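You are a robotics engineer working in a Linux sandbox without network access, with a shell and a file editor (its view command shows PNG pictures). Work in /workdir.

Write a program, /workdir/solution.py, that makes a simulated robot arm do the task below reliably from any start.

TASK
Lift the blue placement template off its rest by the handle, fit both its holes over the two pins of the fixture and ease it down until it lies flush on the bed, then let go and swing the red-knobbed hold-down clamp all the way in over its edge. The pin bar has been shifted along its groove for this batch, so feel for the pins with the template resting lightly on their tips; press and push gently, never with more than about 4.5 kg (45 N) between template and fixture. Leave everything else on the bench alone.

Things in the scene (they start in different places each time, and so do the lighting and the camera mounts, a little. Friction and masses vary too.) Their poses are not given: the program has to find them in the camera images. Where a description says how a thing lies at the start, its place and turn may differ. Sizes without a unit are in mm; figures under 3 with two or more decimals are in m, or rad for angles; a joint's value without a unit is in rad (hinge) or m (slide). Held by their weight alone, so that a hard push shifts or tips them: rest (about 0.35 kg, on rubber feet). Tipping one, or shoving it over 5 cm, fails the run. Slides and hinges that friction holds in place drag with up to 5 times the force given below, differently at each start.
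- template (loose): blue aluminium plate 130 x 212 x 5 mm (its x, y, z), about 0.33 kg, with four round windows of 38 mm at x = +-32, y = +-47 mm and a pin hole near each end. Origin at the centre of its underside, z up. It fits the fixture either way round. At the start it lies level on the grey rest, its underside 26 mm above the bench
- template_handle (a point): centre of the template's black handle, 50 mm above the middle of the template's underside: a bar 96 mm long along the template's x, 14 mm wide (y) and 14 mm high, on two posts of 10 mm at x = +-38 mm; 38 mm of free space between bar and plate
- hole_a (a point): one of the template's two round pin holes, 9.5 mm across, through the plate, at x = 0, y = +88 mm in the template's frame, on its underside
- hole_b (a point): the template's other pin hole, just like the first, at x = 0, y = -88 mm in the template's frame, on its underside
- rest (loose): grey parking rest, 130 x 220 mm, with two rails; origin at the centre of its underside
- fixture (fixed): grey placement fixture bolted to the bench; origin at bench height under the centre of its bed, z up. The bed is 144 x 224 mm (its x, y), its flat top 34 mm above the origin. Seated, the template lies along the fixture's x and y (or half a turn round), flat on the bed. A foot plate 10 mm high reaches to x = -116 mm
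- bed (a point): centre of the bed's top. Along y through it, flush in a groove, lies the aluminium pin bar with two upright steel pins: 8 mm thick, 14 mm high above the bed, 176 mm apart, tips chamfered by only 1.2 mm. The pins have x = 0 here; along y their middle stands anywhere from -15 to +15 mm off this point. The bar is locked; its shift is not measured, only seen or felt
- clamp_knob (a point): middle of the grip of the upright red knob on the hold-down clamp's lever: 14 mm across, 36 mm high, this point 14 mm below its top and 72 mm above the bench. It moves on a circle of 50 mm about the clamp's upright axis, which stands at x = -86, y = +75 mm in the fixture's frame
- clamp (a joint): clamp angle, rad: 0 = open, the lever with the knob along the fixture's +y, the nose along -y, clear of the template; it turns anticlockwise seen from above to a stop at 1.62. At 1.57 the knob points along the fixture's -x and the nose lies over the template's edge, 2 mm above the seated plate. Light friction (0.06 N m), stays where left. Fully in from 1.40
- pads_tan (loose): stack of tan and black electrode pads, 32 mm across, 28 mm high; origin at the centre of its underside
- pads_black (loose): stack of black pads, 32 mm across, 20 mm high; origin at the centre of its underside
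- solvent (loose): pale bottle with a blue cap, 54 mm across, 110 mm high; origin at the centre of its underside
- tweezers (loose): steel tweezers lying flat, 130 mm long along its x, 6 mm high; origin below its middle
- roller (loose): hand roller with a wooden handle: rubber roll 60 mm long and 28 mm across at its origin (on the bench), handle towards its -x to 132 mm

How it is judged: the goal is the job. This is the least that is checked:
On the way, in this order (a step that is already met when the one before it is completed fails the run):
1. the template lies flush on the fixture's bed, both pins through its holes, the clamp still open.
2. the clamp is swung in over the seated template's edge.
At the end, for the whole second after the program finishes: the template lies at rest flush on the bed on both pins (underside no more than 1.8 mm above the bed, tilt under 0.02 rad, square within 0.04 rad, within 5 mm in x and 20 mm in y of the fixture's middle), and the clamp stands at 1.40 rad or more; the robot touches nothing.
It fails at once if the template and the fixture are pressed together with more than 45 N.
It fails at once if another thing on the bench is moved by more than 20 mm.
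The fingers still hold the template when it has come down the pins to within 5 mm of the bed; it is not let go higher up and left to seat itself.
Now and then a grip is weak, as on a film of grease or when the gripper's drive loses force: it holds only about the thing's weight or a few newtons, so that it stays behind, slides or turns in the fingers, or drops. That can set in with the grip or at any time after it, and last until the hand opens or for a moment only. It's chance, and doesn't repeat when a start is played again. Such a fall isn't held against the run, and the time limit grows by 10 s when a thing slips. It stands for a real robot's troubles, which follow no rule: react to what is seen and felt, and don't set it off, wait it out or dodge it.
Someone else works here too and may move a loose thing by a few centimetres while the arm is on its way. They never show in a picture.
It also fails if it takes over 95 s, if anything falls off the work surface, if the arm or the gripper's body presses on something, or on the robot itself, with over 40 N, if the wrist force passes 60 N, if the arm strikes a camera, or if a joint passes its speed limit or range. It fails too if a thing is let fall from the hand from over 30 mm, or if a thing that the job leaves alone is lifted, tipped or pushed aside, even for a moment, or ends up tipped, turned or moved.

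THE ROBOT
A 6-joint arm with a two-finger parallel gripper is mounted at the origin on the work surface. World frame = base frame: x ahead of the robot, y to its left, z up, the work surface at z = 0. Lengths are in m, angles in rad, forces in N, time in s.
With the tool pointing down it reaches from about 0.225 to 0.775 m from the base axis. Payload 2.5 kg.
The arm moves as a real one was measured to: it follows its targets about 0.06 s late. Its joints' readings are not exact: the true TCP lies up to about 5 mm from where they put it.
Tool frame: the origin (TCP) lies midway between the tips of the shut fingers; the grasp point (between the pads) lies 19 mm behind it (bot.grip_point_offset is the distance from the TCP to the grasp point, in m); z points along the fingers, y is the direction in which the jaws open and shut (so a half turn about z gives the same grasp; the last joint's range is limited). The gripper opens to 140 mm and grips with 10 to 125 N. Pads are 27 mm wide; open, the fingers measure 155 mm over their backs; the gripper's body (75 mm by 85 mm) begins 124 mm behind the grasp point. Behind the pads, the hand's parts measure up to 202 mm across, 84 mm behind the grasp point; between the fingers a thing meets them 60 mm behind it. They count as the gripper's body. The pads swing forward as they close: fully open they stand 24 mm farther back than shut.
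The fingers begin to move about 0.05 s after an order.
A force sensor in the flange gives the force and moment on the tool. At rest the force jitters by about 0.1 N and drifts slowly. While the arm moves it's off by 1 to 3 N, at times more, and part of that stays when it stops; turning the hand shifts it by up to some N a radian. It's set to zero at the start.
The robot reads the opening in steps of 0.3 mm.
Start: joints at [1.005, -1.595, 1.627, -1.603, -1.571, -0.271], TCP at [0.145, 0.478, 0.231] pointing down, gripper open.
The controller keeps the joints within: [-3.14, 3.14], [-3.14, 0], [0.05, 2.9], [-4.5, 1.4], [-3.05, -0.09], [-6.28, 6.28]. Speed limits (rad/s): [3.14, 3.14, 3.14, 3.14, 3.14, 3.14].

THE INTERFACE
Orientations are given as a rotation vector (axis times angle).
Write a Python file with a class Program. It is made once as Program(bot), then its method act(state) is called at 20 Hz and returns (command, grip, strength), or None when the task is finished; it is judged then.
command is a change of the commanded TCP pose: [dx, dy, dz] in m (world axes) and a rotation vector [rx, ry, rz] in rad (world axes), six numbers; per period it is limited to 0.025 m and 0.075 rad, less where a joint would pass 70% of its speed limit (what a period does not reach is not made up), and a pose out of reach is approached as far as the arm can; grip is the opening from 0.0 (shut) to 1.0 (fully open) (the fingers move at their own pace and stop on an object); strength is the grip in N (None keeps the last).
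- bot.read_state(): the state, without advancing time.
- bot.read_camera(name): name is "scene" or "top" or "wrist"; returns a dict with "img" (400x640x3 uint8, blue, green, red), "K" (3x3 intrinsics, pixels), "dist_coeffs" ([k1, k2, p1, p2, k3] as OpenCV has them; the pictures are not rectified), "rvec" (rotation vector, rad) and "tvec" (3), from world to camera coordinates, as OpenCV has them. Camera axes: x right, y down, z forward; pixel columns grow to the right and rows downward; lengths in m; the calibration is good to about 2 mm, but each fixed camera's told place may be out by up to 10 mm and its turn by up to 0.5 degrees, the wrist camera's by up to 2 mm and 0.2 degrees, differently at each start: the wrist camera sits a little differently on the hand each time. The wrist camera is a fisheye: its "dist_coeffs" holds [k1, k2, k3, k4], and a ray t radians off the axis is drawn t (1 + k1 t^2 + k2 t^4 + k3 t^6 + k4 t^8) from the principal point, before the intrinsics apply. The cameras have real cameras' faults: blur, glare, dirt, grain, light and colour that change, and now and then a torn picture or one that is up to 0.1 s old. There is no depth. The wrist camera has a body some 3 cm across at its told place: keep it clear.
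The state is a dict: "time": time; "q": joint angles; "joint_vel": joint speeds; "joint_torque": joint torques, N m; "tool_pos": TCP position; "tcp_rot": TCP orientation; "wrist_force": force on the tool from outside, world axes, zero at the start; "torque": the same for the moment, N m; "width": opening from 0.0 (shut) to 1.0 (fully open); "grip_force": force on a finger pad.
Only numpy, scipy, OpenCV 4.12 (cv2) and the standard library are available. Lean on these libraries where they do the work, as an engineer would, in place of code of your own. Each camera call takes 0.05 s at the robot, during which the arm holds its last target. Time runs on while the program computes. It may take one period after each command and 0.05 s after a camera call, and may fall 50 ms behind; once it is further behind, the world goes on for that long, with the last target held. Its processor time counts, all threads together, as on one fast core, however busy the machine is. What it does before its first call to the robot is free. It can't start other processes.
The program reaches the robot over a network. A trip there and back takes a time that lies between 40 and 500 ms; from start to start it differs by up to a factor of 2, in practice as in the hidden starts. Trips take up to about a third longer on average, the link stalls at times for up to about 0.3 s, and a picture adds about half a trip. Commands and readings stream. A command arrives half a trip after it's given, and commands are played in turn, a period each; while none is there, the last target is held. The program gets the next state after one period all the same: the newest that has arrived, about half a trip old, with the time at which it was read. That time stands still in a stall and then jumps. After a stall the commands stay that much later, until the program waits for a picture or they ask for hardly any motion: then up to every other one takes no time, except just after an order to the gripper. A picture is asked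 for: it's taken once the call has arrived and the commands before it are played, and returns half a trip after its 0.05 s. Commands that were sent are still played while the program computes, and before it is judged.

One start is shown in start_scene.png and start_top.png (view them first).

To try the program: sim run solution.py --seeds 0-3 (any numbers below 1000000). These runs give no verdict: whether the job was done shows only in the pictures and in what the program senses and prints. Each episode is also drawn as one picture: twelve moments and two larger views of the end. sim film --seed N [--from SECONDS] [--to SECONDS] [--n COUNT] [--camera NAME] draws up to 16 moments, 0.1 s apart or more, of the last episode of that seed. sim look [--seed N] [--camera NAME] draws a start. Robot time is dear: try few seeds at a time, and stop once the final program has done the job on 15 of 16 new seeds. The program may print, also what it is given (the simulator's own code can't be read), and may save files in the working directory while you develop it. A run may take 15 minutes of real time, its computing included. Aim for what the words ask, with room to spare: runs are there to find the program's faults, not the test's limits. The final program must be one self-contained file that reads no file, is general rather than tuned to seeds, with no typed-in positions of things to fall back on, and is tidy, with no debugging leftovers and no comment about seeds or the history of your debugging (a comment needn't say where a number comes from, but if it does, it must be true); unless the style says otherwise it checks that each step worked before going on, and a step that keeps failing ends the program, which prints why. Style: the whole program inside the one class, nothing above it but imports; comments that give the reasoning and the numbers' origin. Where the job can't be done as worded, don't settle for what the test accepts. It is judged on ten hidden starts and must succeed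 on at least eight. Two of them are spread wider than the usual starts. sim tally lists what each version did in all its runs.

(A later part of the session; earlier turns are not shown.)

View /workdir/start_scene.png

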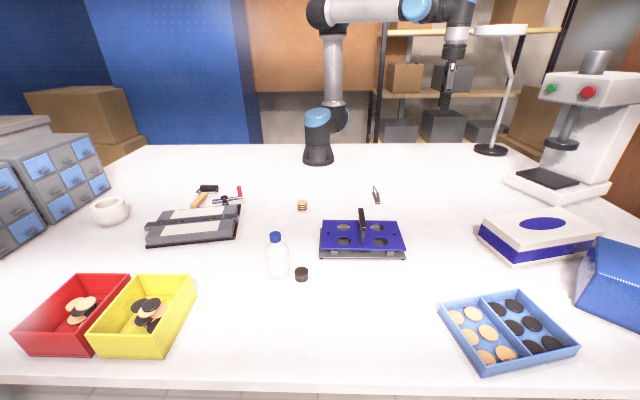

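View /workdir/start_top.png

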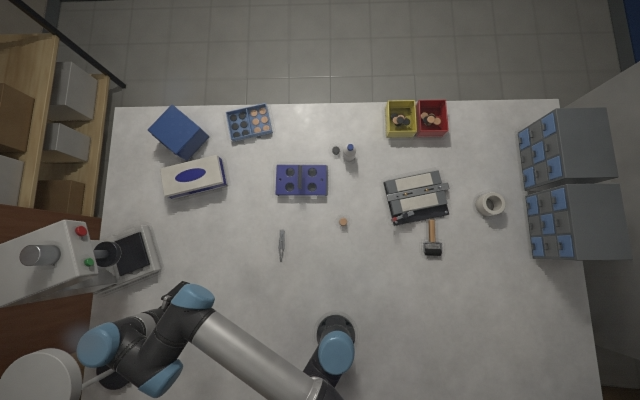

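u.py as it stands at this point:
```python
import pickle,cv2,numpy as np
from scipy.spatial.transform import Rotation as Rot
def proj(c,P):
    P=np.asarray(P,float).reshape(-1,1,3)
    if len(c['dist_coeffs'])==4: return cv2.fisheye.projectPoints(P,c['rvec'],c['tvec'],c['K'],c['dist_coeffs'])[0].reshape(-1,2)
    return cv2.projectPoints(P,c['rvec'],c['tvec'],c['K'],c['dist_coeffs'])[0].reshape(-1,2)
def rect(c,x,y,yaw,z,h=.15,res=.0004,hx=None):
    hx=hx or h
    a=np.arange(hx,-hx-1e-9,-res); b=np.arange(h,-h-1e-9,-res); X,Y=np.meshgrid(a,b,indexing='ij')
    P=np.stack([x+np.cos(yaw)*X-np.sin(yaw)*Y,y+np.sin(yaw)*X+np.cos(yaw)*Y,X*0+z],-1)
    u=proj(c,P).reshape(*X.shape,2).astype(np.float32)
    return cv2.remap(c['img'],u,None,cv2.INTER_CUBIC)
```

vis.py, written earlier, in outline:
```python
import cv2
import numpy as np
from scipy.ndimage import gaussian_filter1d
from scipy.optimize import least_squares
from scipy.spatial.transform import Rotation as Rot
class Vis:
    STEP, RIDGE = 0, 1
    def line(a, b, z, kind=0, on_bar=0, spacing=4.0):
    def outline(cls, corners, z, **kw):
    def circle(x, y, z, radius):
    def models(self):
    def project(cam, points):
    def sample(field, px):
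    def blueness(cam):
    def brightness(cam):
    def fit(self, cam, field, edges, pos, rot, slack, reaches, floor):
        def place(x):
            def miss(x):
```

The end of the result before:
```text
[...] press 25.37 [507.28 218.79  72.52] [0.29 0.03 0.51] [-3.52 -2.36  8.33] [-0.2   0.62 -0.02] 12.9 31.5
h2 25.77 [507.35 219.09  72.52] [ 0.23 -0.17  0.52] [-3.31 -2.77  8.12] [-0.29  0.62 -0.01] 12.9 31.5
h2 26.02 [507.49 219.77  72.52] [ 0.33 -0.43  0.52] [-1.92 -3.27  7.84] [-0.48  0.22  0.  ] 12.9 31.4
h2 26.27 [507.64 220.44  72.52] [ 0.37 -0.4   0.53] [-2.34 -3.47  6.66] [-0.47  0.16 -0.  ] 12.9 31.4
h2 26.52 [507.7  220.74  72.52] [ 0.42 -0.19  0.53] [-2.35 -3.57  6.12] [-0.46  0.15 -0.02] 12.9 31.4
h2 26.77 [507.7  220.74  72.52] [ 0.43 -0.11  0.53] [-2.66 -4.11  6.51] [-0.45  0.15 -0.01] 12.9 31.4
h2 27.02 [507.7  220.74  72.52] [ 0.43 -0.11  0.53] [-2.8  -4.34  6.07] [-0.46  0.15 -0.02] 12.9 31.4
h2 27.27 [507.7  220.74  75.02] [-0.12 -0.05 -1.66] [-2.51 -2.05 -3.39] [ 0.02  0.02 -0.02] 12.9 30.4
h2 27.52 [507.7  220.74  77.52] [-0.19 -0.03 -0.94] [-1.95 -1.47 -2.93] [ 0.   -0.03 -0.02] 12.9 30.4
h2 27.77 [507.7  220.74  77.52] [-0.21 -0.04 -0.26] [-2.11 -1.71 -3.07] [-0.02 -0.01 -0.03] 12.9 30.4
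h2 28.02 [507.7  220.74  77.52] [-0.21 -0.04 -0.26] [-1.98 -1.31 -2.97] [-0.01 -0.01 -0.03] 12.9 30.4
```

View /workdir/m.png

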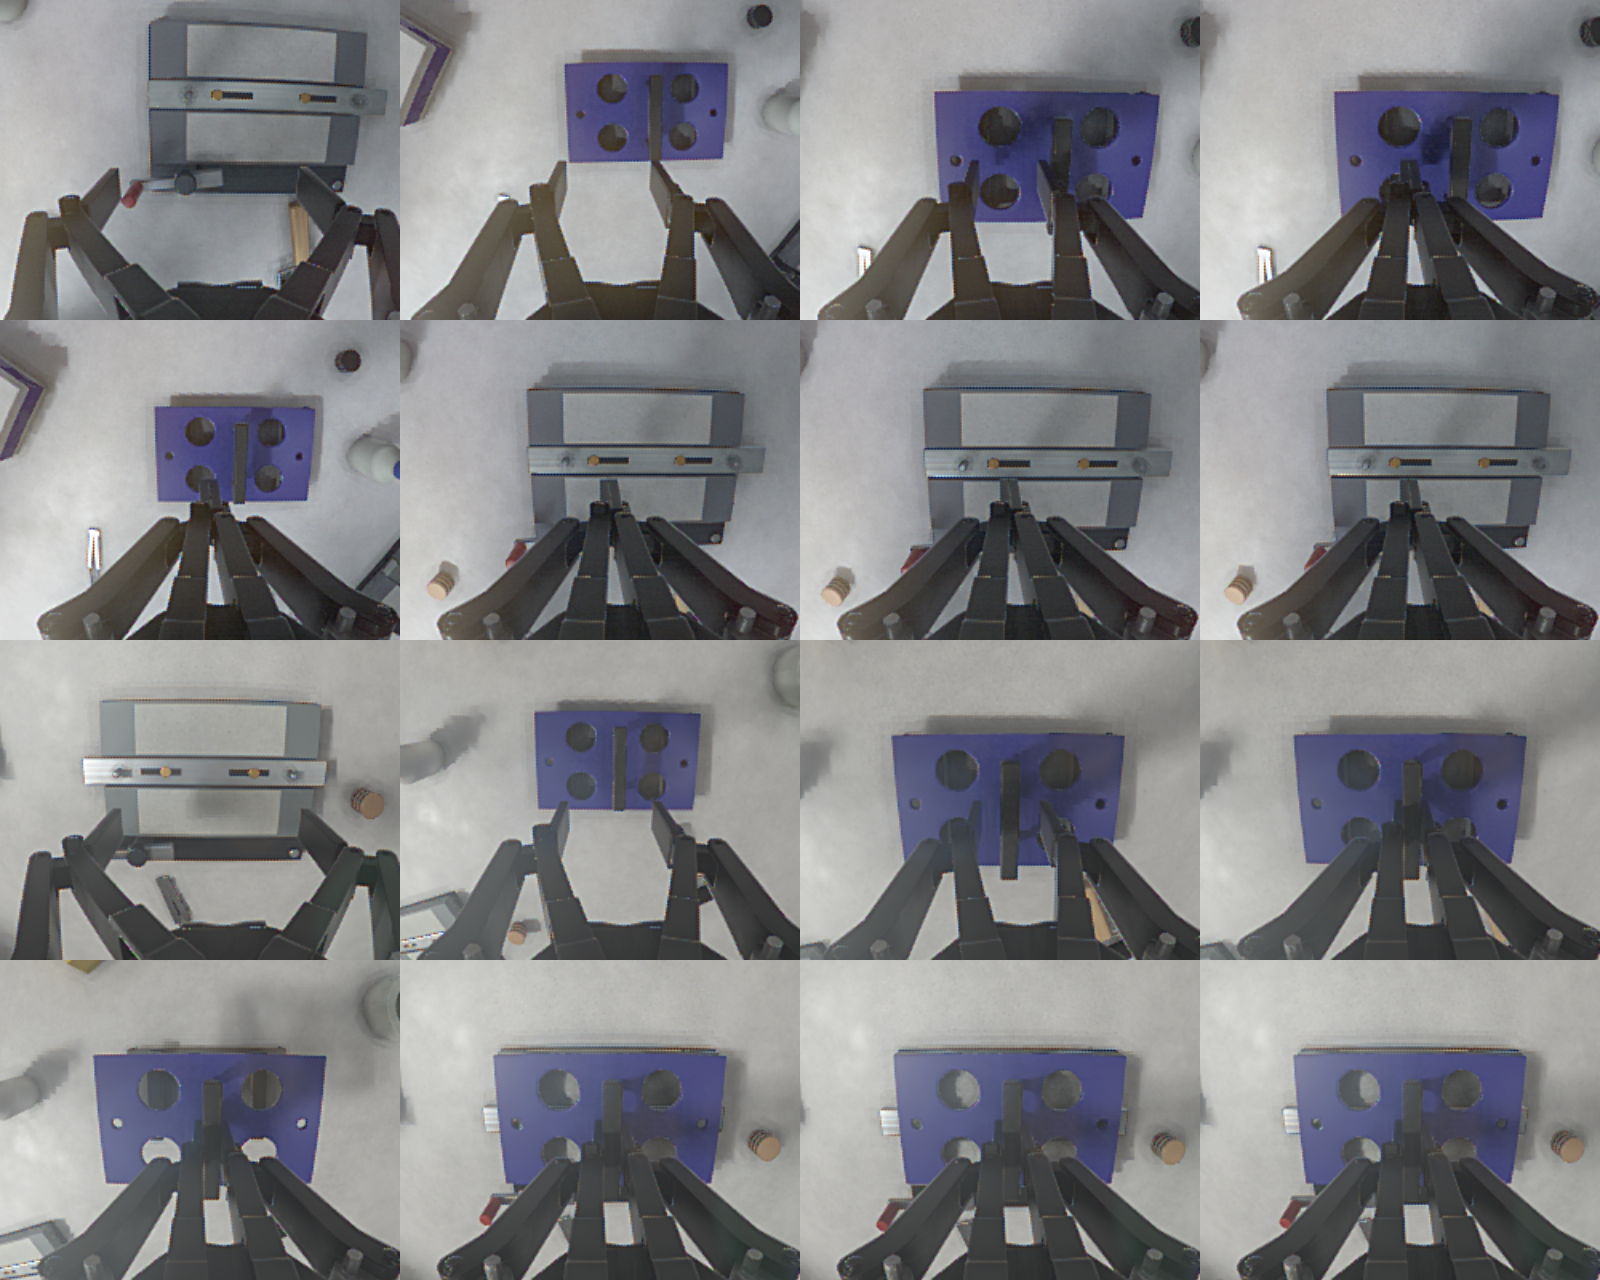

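```bash
cd /workdir; cat > t2.py <<'E'
from u import *; from vis import *; import time
np.set_printoptions(precision=2,suppress=True,linewidth=200)
v=Vis();v.models();Z=lambda a:Rot.from_euler('z',a);I=[]
lin=lambda c:(c['img'][...,0].astype(np.float32)-c['img'][...,1:].mean(2,dtype=np.float32))/255
for k in (0,1):
  D,L=pickle.load(open(f'd/ex2_{k}.pkl','rb'))
  _,fp,fy=[d for d in D if d[0]=='fix'][0]; _,tp,ty=[d for d in D if d[0]=='tem'][0]
  for tag,c,st in D:
    if tag in('f0','f1','f2'):
      p,r,q=v.fit(c,v.brightness(c),v.bed_edges,fp,Z(fy),[.05,.05,.01,.003,.003,.2],(4,3,2),.01)
      print(tag,p*1e3,r.as_rotvec()*1e3,round(q,2),round(v.dbg[3][6],2))
      if tag=='f1': I.append(rect(c,p[0],p[1],r.as_rotvec()[2],p[2]+.034,.15,.0002,.03)); 
    if tag in('t0','t1','t2') or (k==1 and tag[0]=='h'):
     for nm,f in(('n',v.blueness),('lin',lin)):
      for tl in (.003,.1):
        p0,y0=tp,ty
        if tag[0]=='h': p0=st['tool_pos']-[0,0,.031]; y0=(Rot.from_rotvec(st['tcp_rot'])*Rot.from_euler('x',np.pi)).as_rotvec()[2]
        p,r,q=v.fit(c,f(c),v.template_edges,p0,Z(y0),[.05,.05,.02,tl,tl,.2],(4,3,2),.02)
        print(tag,nm,tl,Z(-y0).apply(p-p0)*1e3,(Z(-y0)*r).as_rotvec()*1e3,round(q,2),round(v.dbg[3][6],2))
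     if tag in('h1',):
        im=cv2.resize(c['img'][140:270,230:430],None,fx=7.5,fy=7.5,interpolation=cv2.INTER_CUBIC);im=np.pad(im,((0,0),(0,1),(0,0)))
        seen,ok,m,x=v.dbg
        for s_,o,mm,pp in zip(seen,ok,m,v.project(c,r.apply(v.template_edges[:,:3])+p)):
          cv2.circle(im,tuple(((pp-[230,140]+.5)*7.5).astype(int)),1,(0,255,255),-1)
          if o: cv2.circle(im,tuple(((s_-[230,140]+.5)*7.5).astype(int)),2,(0,255,0) if abs(mm)<.4 else (0,0,255),-1)
        I.append(im)
cv2.imwrite('m.png',np.vstack(I))
E
python3 t2.py
```

View /workdir/m.png

```text
f0 [ 550.95 -300.29    0.65] [   2.8    -0.31 -156.08] 1.0 0.37
f1 [ 550.72 -300.75   -1.05] [  -1.56    0.75 -156.82] 1.0 0.15
f2 [ 550.69 -300.75   -1.07] [  -1.59    0.32 -156.46] 0.98 0.18
t0 n 0.003 [-0.   -0.02 -0.06] [-1.8  -0.21  0.01] 0.92 -0.21
t0 n 0.1 [-0.19  0.41 -1.97] [-35.97  24.18  -3.6 ] 0.9 -0.27
t0 lin 0.003 [0.21 0.18 0.2 ] [-2.36 -0.96 -0.27] 0.97 -0.12
t0 lin 0.1 [ 0.    0.46 -0.59] [-28.8   18.47  -2.28] 0.91 -0.17
t1 n 0.003 [ 0.62 -1.54  1.22] [-1.21  0.68 -0.5 ] 0.75 -0.27
t1 n 0.1 [ 0.54 -1.46  0.74] [-7.32  6.66  0.75] 0.77 -0.31
t1 lin 0.003 [ 0.96 -1.44  2.39] [-1.38  1.2   0.44] 0.76 -0.07
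t1 lin 0.1 [ 0.79 -1.35  1.75] [-11.28  13.62   0.97] 0.76 -0.12
t2 n 0.003 [ 0.82 -1.55  1.27] [-2.56 -0.28 -1.1 ] 0.73 -0.21
t2 n 0.1 [ 0.7  -1.45  0.19] [-18.94  -0.33   0.69] 0.73 -0.24
t2 lin 0.003 [ 1.12 -1.44  2.33] [-2.72 -0.37 -0.74] 0.73 -0.01
t2 lin 0.1 [ 0.87 -1.17  0.93] [-20.02  -3.84   1.29] 0.75 -0.16
f0 [501.42 220.04  -2.76] [  -0.83   -1.25 -210.43] 0.86 0.14
f1 [501.33 220.21  -2.98] [  -0.03   -1.49 -208.41] 0.86 0.12
f2 [501.19 220.12  -2.51] [  -0.5    -0.57 -208.77] 0.84 0.16
t0 n 0.003 [-0.03 -0.   -0.19] [ 0.27 -0.99  0.02] 0.81 -0.13
t0 n 0.1 [ 0.18 -0.03  2.45] [ -7.07 -45.33   1.85] 0.9 -0.14
t0 lin 0.003 [0.01 0.12 1.69] [-0.64 -0.98  1.01] 0.87 -0.05
t0 lin 0.1 [0.17 0.16 3.67] [-14.13 -35.64   3.57] 0.92 -0.05
t1 n 0.003 [-0.32  0.9   4.54] [-2.33 -0.35  2.51] 0.68 -0.08
t1 n 0.1 [-0.39  1.3   4.08] [-18.35  -0.77   4.56] 0.71 -0.13
t1 lin 0.003 [-0.24  0.91  5.1 ] [-2.79  0.15  1.86] 0.68 0.02
t1 lin 0.1 [-0.33  1.36  4.57] [-18.76   0.93   3.82] 0.71 -0.05
t2 n 0.003 [-0.08 -0.77  5.11] [-1.16 -0.51 -0.08] 0.66 0.04
t2 n 0.1 [-0.26 -0.32  3.75] [-18.77 -16.09   2.  ] 0.71 -0.16
t2 lin 0.003 [-0.07 -0.71  5.03] [-2.54 -0.66  0.02] 0.71 0.05
t2 lin 0.1 [-0.13 -0.26  4.43] [-17.69 -10.02   1.69] 0.73 -0.05
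h0 n 0.003 [-0.29 -0.21  2.94] [-0.77 -0.77 -0.55] 0.7 0.05
h0 n 0.1 [-0.19 -0.2   3.14] [ -6.97 -18.45   0.96] 0.71 0.01
h0 lin 0.003 [-0.29 -0.34  3.58] [-2.25 -0.76  0.51] 0.72 0.05
h0 lin 0.1 [-0.24 -0.21  3.71] [-10.18 -11.54   1.88] 0.73 0.02
h1 n 0.003 [ 0.14 -0.45  4.34] [-2.89 -1.15 -2.78] 0.69 -0.13
h1 n 0.1 [ 0.1  -0.23  4.  ] [-14.08 -10.29   0.44] 0.71 -0.13
h1 lin 0.003 [ 0.17 -0.41  5.21] [-2.35 -0.56 -1.24] 0.73 0.01
h1 lin 0.1 [ 0.09 -0.21  4.53] [-13.9   -6.7    0.79] 0.72 -0.03
h2 n 0.003 [-0.06 -0.59  4.7 ] [-1.67 -0.92 -1.37] 0.71 -0.11
h2 n 0.1 [ 0.02 -0.27  4.13] [-13.58 -11.74   1.89] 0.72 -0.16
h2 lin 0.003 [-0.03 -0.49  5.16] [-2.88 -1.05 -1.7 ] 0.74 0.01
h2 lin 0.1 [-0.08 -0.23  4.66] [-14.    -6.05   0.42] 0.74 -0.04
h3 n 0.003 [ 0.19 -0.52  4.03] [-2.58 -0.73 -1.41] 0.67 -0.22
h3 n 0.1 [ 0.18 -0.26  3.92] [-12.49  -7.08   0.82] 0.7 -0.2
h3 lin 0.003 [ 0.19 -0.43  5.2 ] [-2.28 -0.68 -1.99] 0.74 0.01
h3 lin 0.1 [ 0.12 -0.23  4.67] [-12.68  -5.72  -0.22] 0.73 -0.02
```

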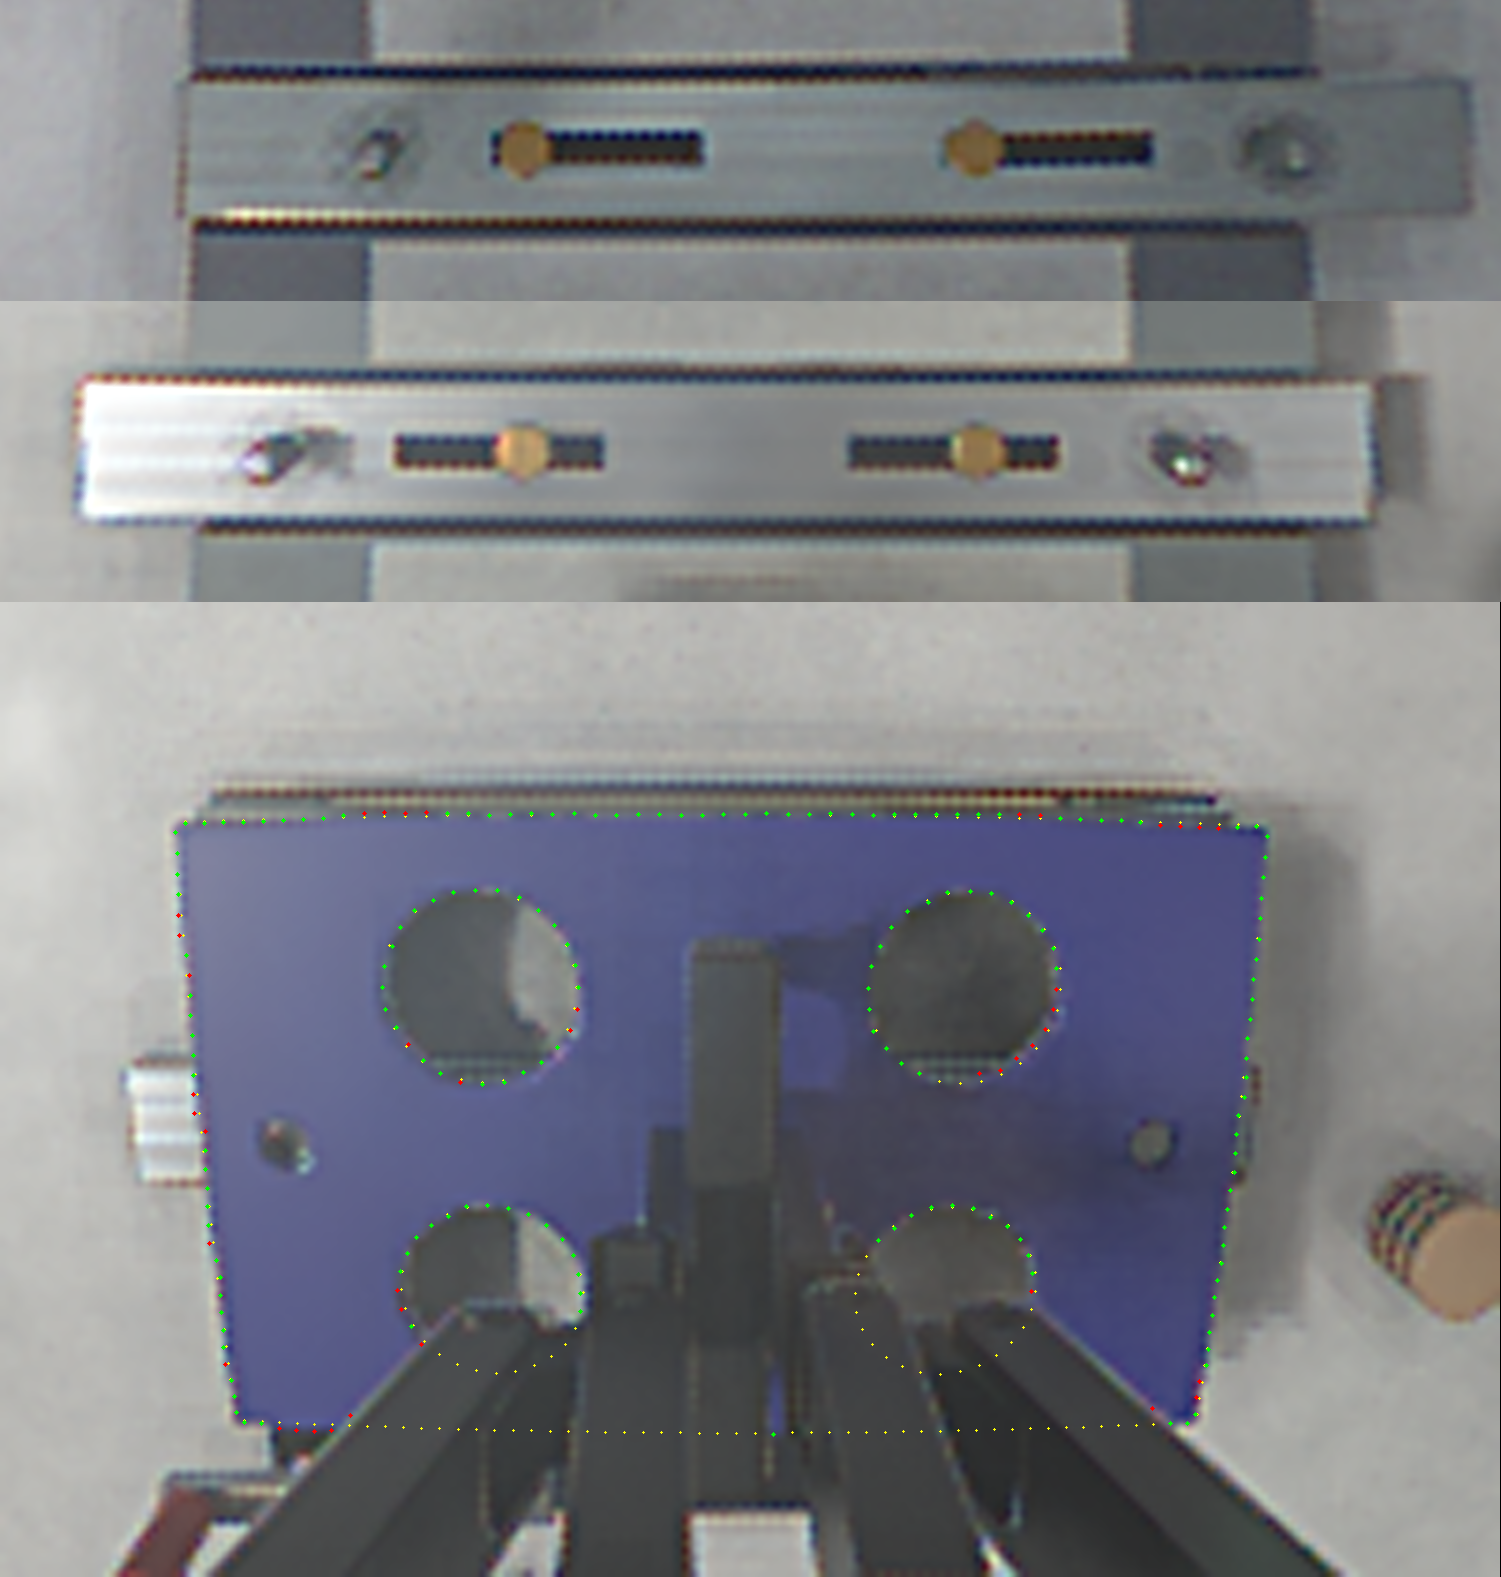

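```bash
cd /workdir; cat > t3.py <<'E'
from u import *; from vis import *; import time
np.set_printoptions(precision=2,suppress=True,linewidth=200)
v=Vis();v.models();Z=lambda a:Rot.from_euler('z',a);I=[]
lin=lambda c:(c['img'][...,0].astype(np.float32)-c['img'][...,1:].mean(2,dtype=np.float32))/255
for k in (0,1):
  D,L=pickle.load(open(f'd/ex2_{k}.pkl','rb'))
  _,fp,fy=[d for d in D if d[0]=='fix'][0]; _,tp,ty=[d for d in D if d[0]=='tem'][0]
  for tag,c,st in D:
    if tag in('f0','f1','f2'):
      if tag=='f0': print(c['K'],c['dist_coeffs'])
      p,r,q=v.fit(c,v.brightness(c),v.bed_edges,fp,Z(fy),[.05,.05,.01,.1,.1,.2],(4,3,2),.01)
      print(tag,p*1e3,(Z(-fy)*r).as_rotvec()*1e3,round(q,2),round(v.dbg[3][6],2))
      m=v.dbg[2]; E=v.bed_edges
      if tag=='f1':
        for x in(-.0153,.0153): print(m[(E[:,6]==1)&(np.abs(E[:,0]-x)<.001)][:54].reshape(9,6).mean(1))
        print([round(np.median(m[(np.abs(E[:,1]-y)<.001)&(E[:,6]==0)]),2) for y in(-.112,-.076,.076,.112)])
    if tag in('t0','t1','t2') or (k==1 and tag[0]=='h'):
     p0,y0=tp,ty
     if tag[0]=='h': p0=st['tool_pos']-[0,0,.031]; y0=(Rot.from_rotvec(st['tcp_rot'])*Rot.from_euler('x',np.pi)).as_rotvec()[2]
     eye=Z(-y0).apply(-Rot.from_rotvec(c['rvec']).inv().apply(c['tvec'])-p0)
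     E=v.template_edges.copy(); wall=((E[:,:3]-eye)*E[:,3:6]).sum(1)>0; E2=E.copy();E2[wall,2]=0
     for nm,EE in(('bot',E2),('drop',E[((E[:,:3]-eye)*E[:,3:6]).sum(1)<.02])):
      for tl in (.003,.1):
        p,r,q=v.fit(c,lin(c),EE,p0,Z(y0),[.05,.05,.02,tl,tl,.2],(4,3,2),.02)
        print(tag,nm,tl,Z(-y0).apply(p-p0)*1e3,(Z(-y0)*r).as_rotvec()*1e3,round(q,2),round(v.dbg[3][6],2),np.median(np.abs(v.dbg[2][v.dbg[1]])).round(2))
E
python3 t3.py
```

```text
[[172.97   0.   319.5 ]
 [  0.   172.97 199.5 ]
 [  0.     0.     1.  ]] [ 0.12 -0.03  0.    0.  ]
f0 [ 550.98 -299.92    1.96] [24.43  2.08 -0.03] 1.0 0.35
f1 [ 550.63 -300.77   -1.32] [-9.    2.46 -0.11] 1.0 0.16
[ 0.   -0.03 -0.15 -0.21 -0.21 -0.05 -0.09 -0.09 -0.05]
[0.01 0.24 0.52 0.23 0.16 0.07 0.11 0.15 0.03]
[np.float64(-0.01), np.float64(-0.05), np.float64(0.01), np.float64(0.03)]
f2 [ 550.64 -300.79   -1.34] [-7.85  0.26  0.01] 0.98 0.18
t0 bot 0.003 [0.33 0.31 2.24] [-1.47 -0.29 -0.11] 0.97 0.03 0.18
t0 bot 0.1 [0.2  0.48 1.24] [-19.73  13.46  -1.77] 0.97 -0.0 0.14
t0 drop 0.003 [ 0.33 -0.02  1.43] [-1.25 -0.53  0.16] 0.97 0.01 0.14
t0 drop 0.1 [0.26 0.09 0.63] [-10.59  -9.48   1.06] 0.98 -0.05 0.14
t1 bot 0.003 [ 1.01 -1.28  3.55] [-0.45  0.71  0.07] 0.79 0.16 0.18
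t1 bot 0.1 [ 0.94 -1.26  3.23] [-4.33  7.05 -0.36] 0.79 0.15 0.18
t1 drop 0.003 [ 1.08 -1.38  3.12] [-0.19  1.15  0.38] 0.83 0.06 0.16
t1 drop 0.1 [ 0.96 -1.41  2.66] [-4.81 10.78 -0.32] 0.82 0.03 0.15
t2 bot 0.003 [ 1.07 -1.31  3.25] [-1.73 -0.44 -0.78] 0.77 0.16 0.18
t2 bot 0.1 [ 0.98 -1.2   2.6 ] [-11.08  -2.78  -0.21] 0.77 0.12 0.15
t2 drop 0.003 [ 1.18 -1.44  2.77] [-1.89 -0.29 -1.01] 0.78 0.07 0.15
t2 drop 0.1 [ 1.   -1.27  1.66] [-14.53  -2.6   -0.01] 0.79 -0.04 0.13
[[172.97   0.   319.5 ]
 [  0.   172.97 199.5 ]
 [  0.     0.     1.  ]] [ 0.12 -0.03  0.    0.  ]
f0 [501.71 219.8   -2.58] [-14.18  -9.79   1.52] 0.86 0.2
f1 [501.64 220.18  -3.07] [  2.53 -11.03   1.41] 0.87 0.11
[ 0.11  0.07  0.04  0.04 -0.02  0.08  0.11  0.23  0.31]
[-0.13 -0.07 -0.1  -0.04 -0.02  0.03 -0.08 -0.1  -0.22]
[np.float64(-2.58), np.float64(0.05), np.float64(0.01), np.float64(-0.06)]
f2 [501.34 219.98  -2.49] [-8.52 -5.81  3.06] 0.84 0.19
t0 bot 0.003 [ 0.55 -0.29  5.61] [-1.11 -1.76  1.17] 0.87 0.23 0.19
t0 bot 0.1 [0.22 0.01 4.17] [-10.78 -30.67   2.38] 0.92 0.02 0.14
t0 drop 0.003 [ 0.49 -0.42  5.03] [-1.01 -1.95  1.19] 0.9 0.17 0.16
t0 drop 0.1 [ 0.18 -0.05  3.47] [-11.96 -32.37   2.75] 0.94 -0.06 0.11
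t1 bot 0.003 [-0.27  0.95  6.  ] [-2.18 -0.5   1.27] 0.69 0.23 0.17
t1 bot 0.1 [-0.32  1.21  5.69] [-13.26  -2.85   2.73] 0.71 0.2 0.15
t1 drop 0.003 [-0.18  0.85  5.38] [-2.03  0.16  1.75] 0.71 0.08 0.14
t1 drop 0.1 [-0.3   1.29  4.85] [-16.84   0.42   3.14] 0.73 0.0 0.12
t2 bot 0.003 [-0.1  -0.7   6.06] [-1.51 -0.97 -0.15] 0.68 0.26 0.16
t2 bot 0.1 [-0.14 -0.31  5.58] [-15.43 -12.71   1.15] 0.7 0.21 0.15
t2 drop 0.003 [-0.   -0.75  5.48] [-1.8  -0.76 -0.1 ] 0.75 0.12 0.14
t2 drop 0.1 [-0.03 -0.38  4.88] [-14.86 -11.63   1.23] 0.76 0.04 0.13
h0 bot 0.003 [-0.25 -0.39  5.48] [-0.74 -0.59  0.55] 0.73 0.3 0.22
h0 bot 0.1 [-0.15 -0.21  5.73] [-13.35 -20.47   2.09] 0.75 0.3 0.2
h0 drop 0.003 [-0.2  -0.33  4.43] [-1.36 -0.6   0.39] 0.76 0.14 0.21
h0 drop 0.1 [-0.12 -0.24  4.57] [-12.35 -13.11   1.81] 0.78 0.11 0.17
h1 bot 0.003 [ 0.08 -0.38  6.1 ] [-1.56 -0.96  0.33] 0.73 0.2 0.18
h1 bot 0.1 [ 0.05 -0.29  5.52] [-11.05  -9.66   1.2 ] 0.72 0.2 0.16
h1 drop 0.003 [ 0.18 -0.49  5.18] [-2.19 -0.73 -0.79] 0.78 0.02 0.18
h1 drop 0.1 [ 0.14 -0.31  4.73] [-12.03  -7.     0.9 ] 0.77 0.01 0.15
h2 bot 0.003 [-0.12 -0.41  6.  ] [-3.09 -1.17 -1.98] 0.73 0.19 0.16
h2 bot 0.1 [-0.15 -0.31  5.74] [-9.91 -4.63 -0.77] 0.73 0.18 0.15
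h2 drop 0.003 [ 0.01 -0.54  5.3 ] [-2.56 -1.26 -1.37] 0.78 0.05 0.15
h2 drop 0.1 [-0.01 -0.4   5.02] [-9.5  -6.01  0.03] 0.78 0.02 0.13
h3 bot 0.003 [ 0.08 -0.41  6.05] [-1.34 -0.91 -0.38] 0.74 0.18 0.17
h3 bot 0.1 [ 0.05 -0.32  5.54] [-10.29  -8.93   0.42] 0.73 0.19 0.15
h3 drop 0.003 [ 0.2  -0.5   5.13] [-2.12 -0.73 -2.  ] 0.78 0.0 0.16
h3 drop 0.1 [ 0.15 -0.32  4.74] [-11.33  -6.06  -0.25] 0.77 -0.01 0.14
```

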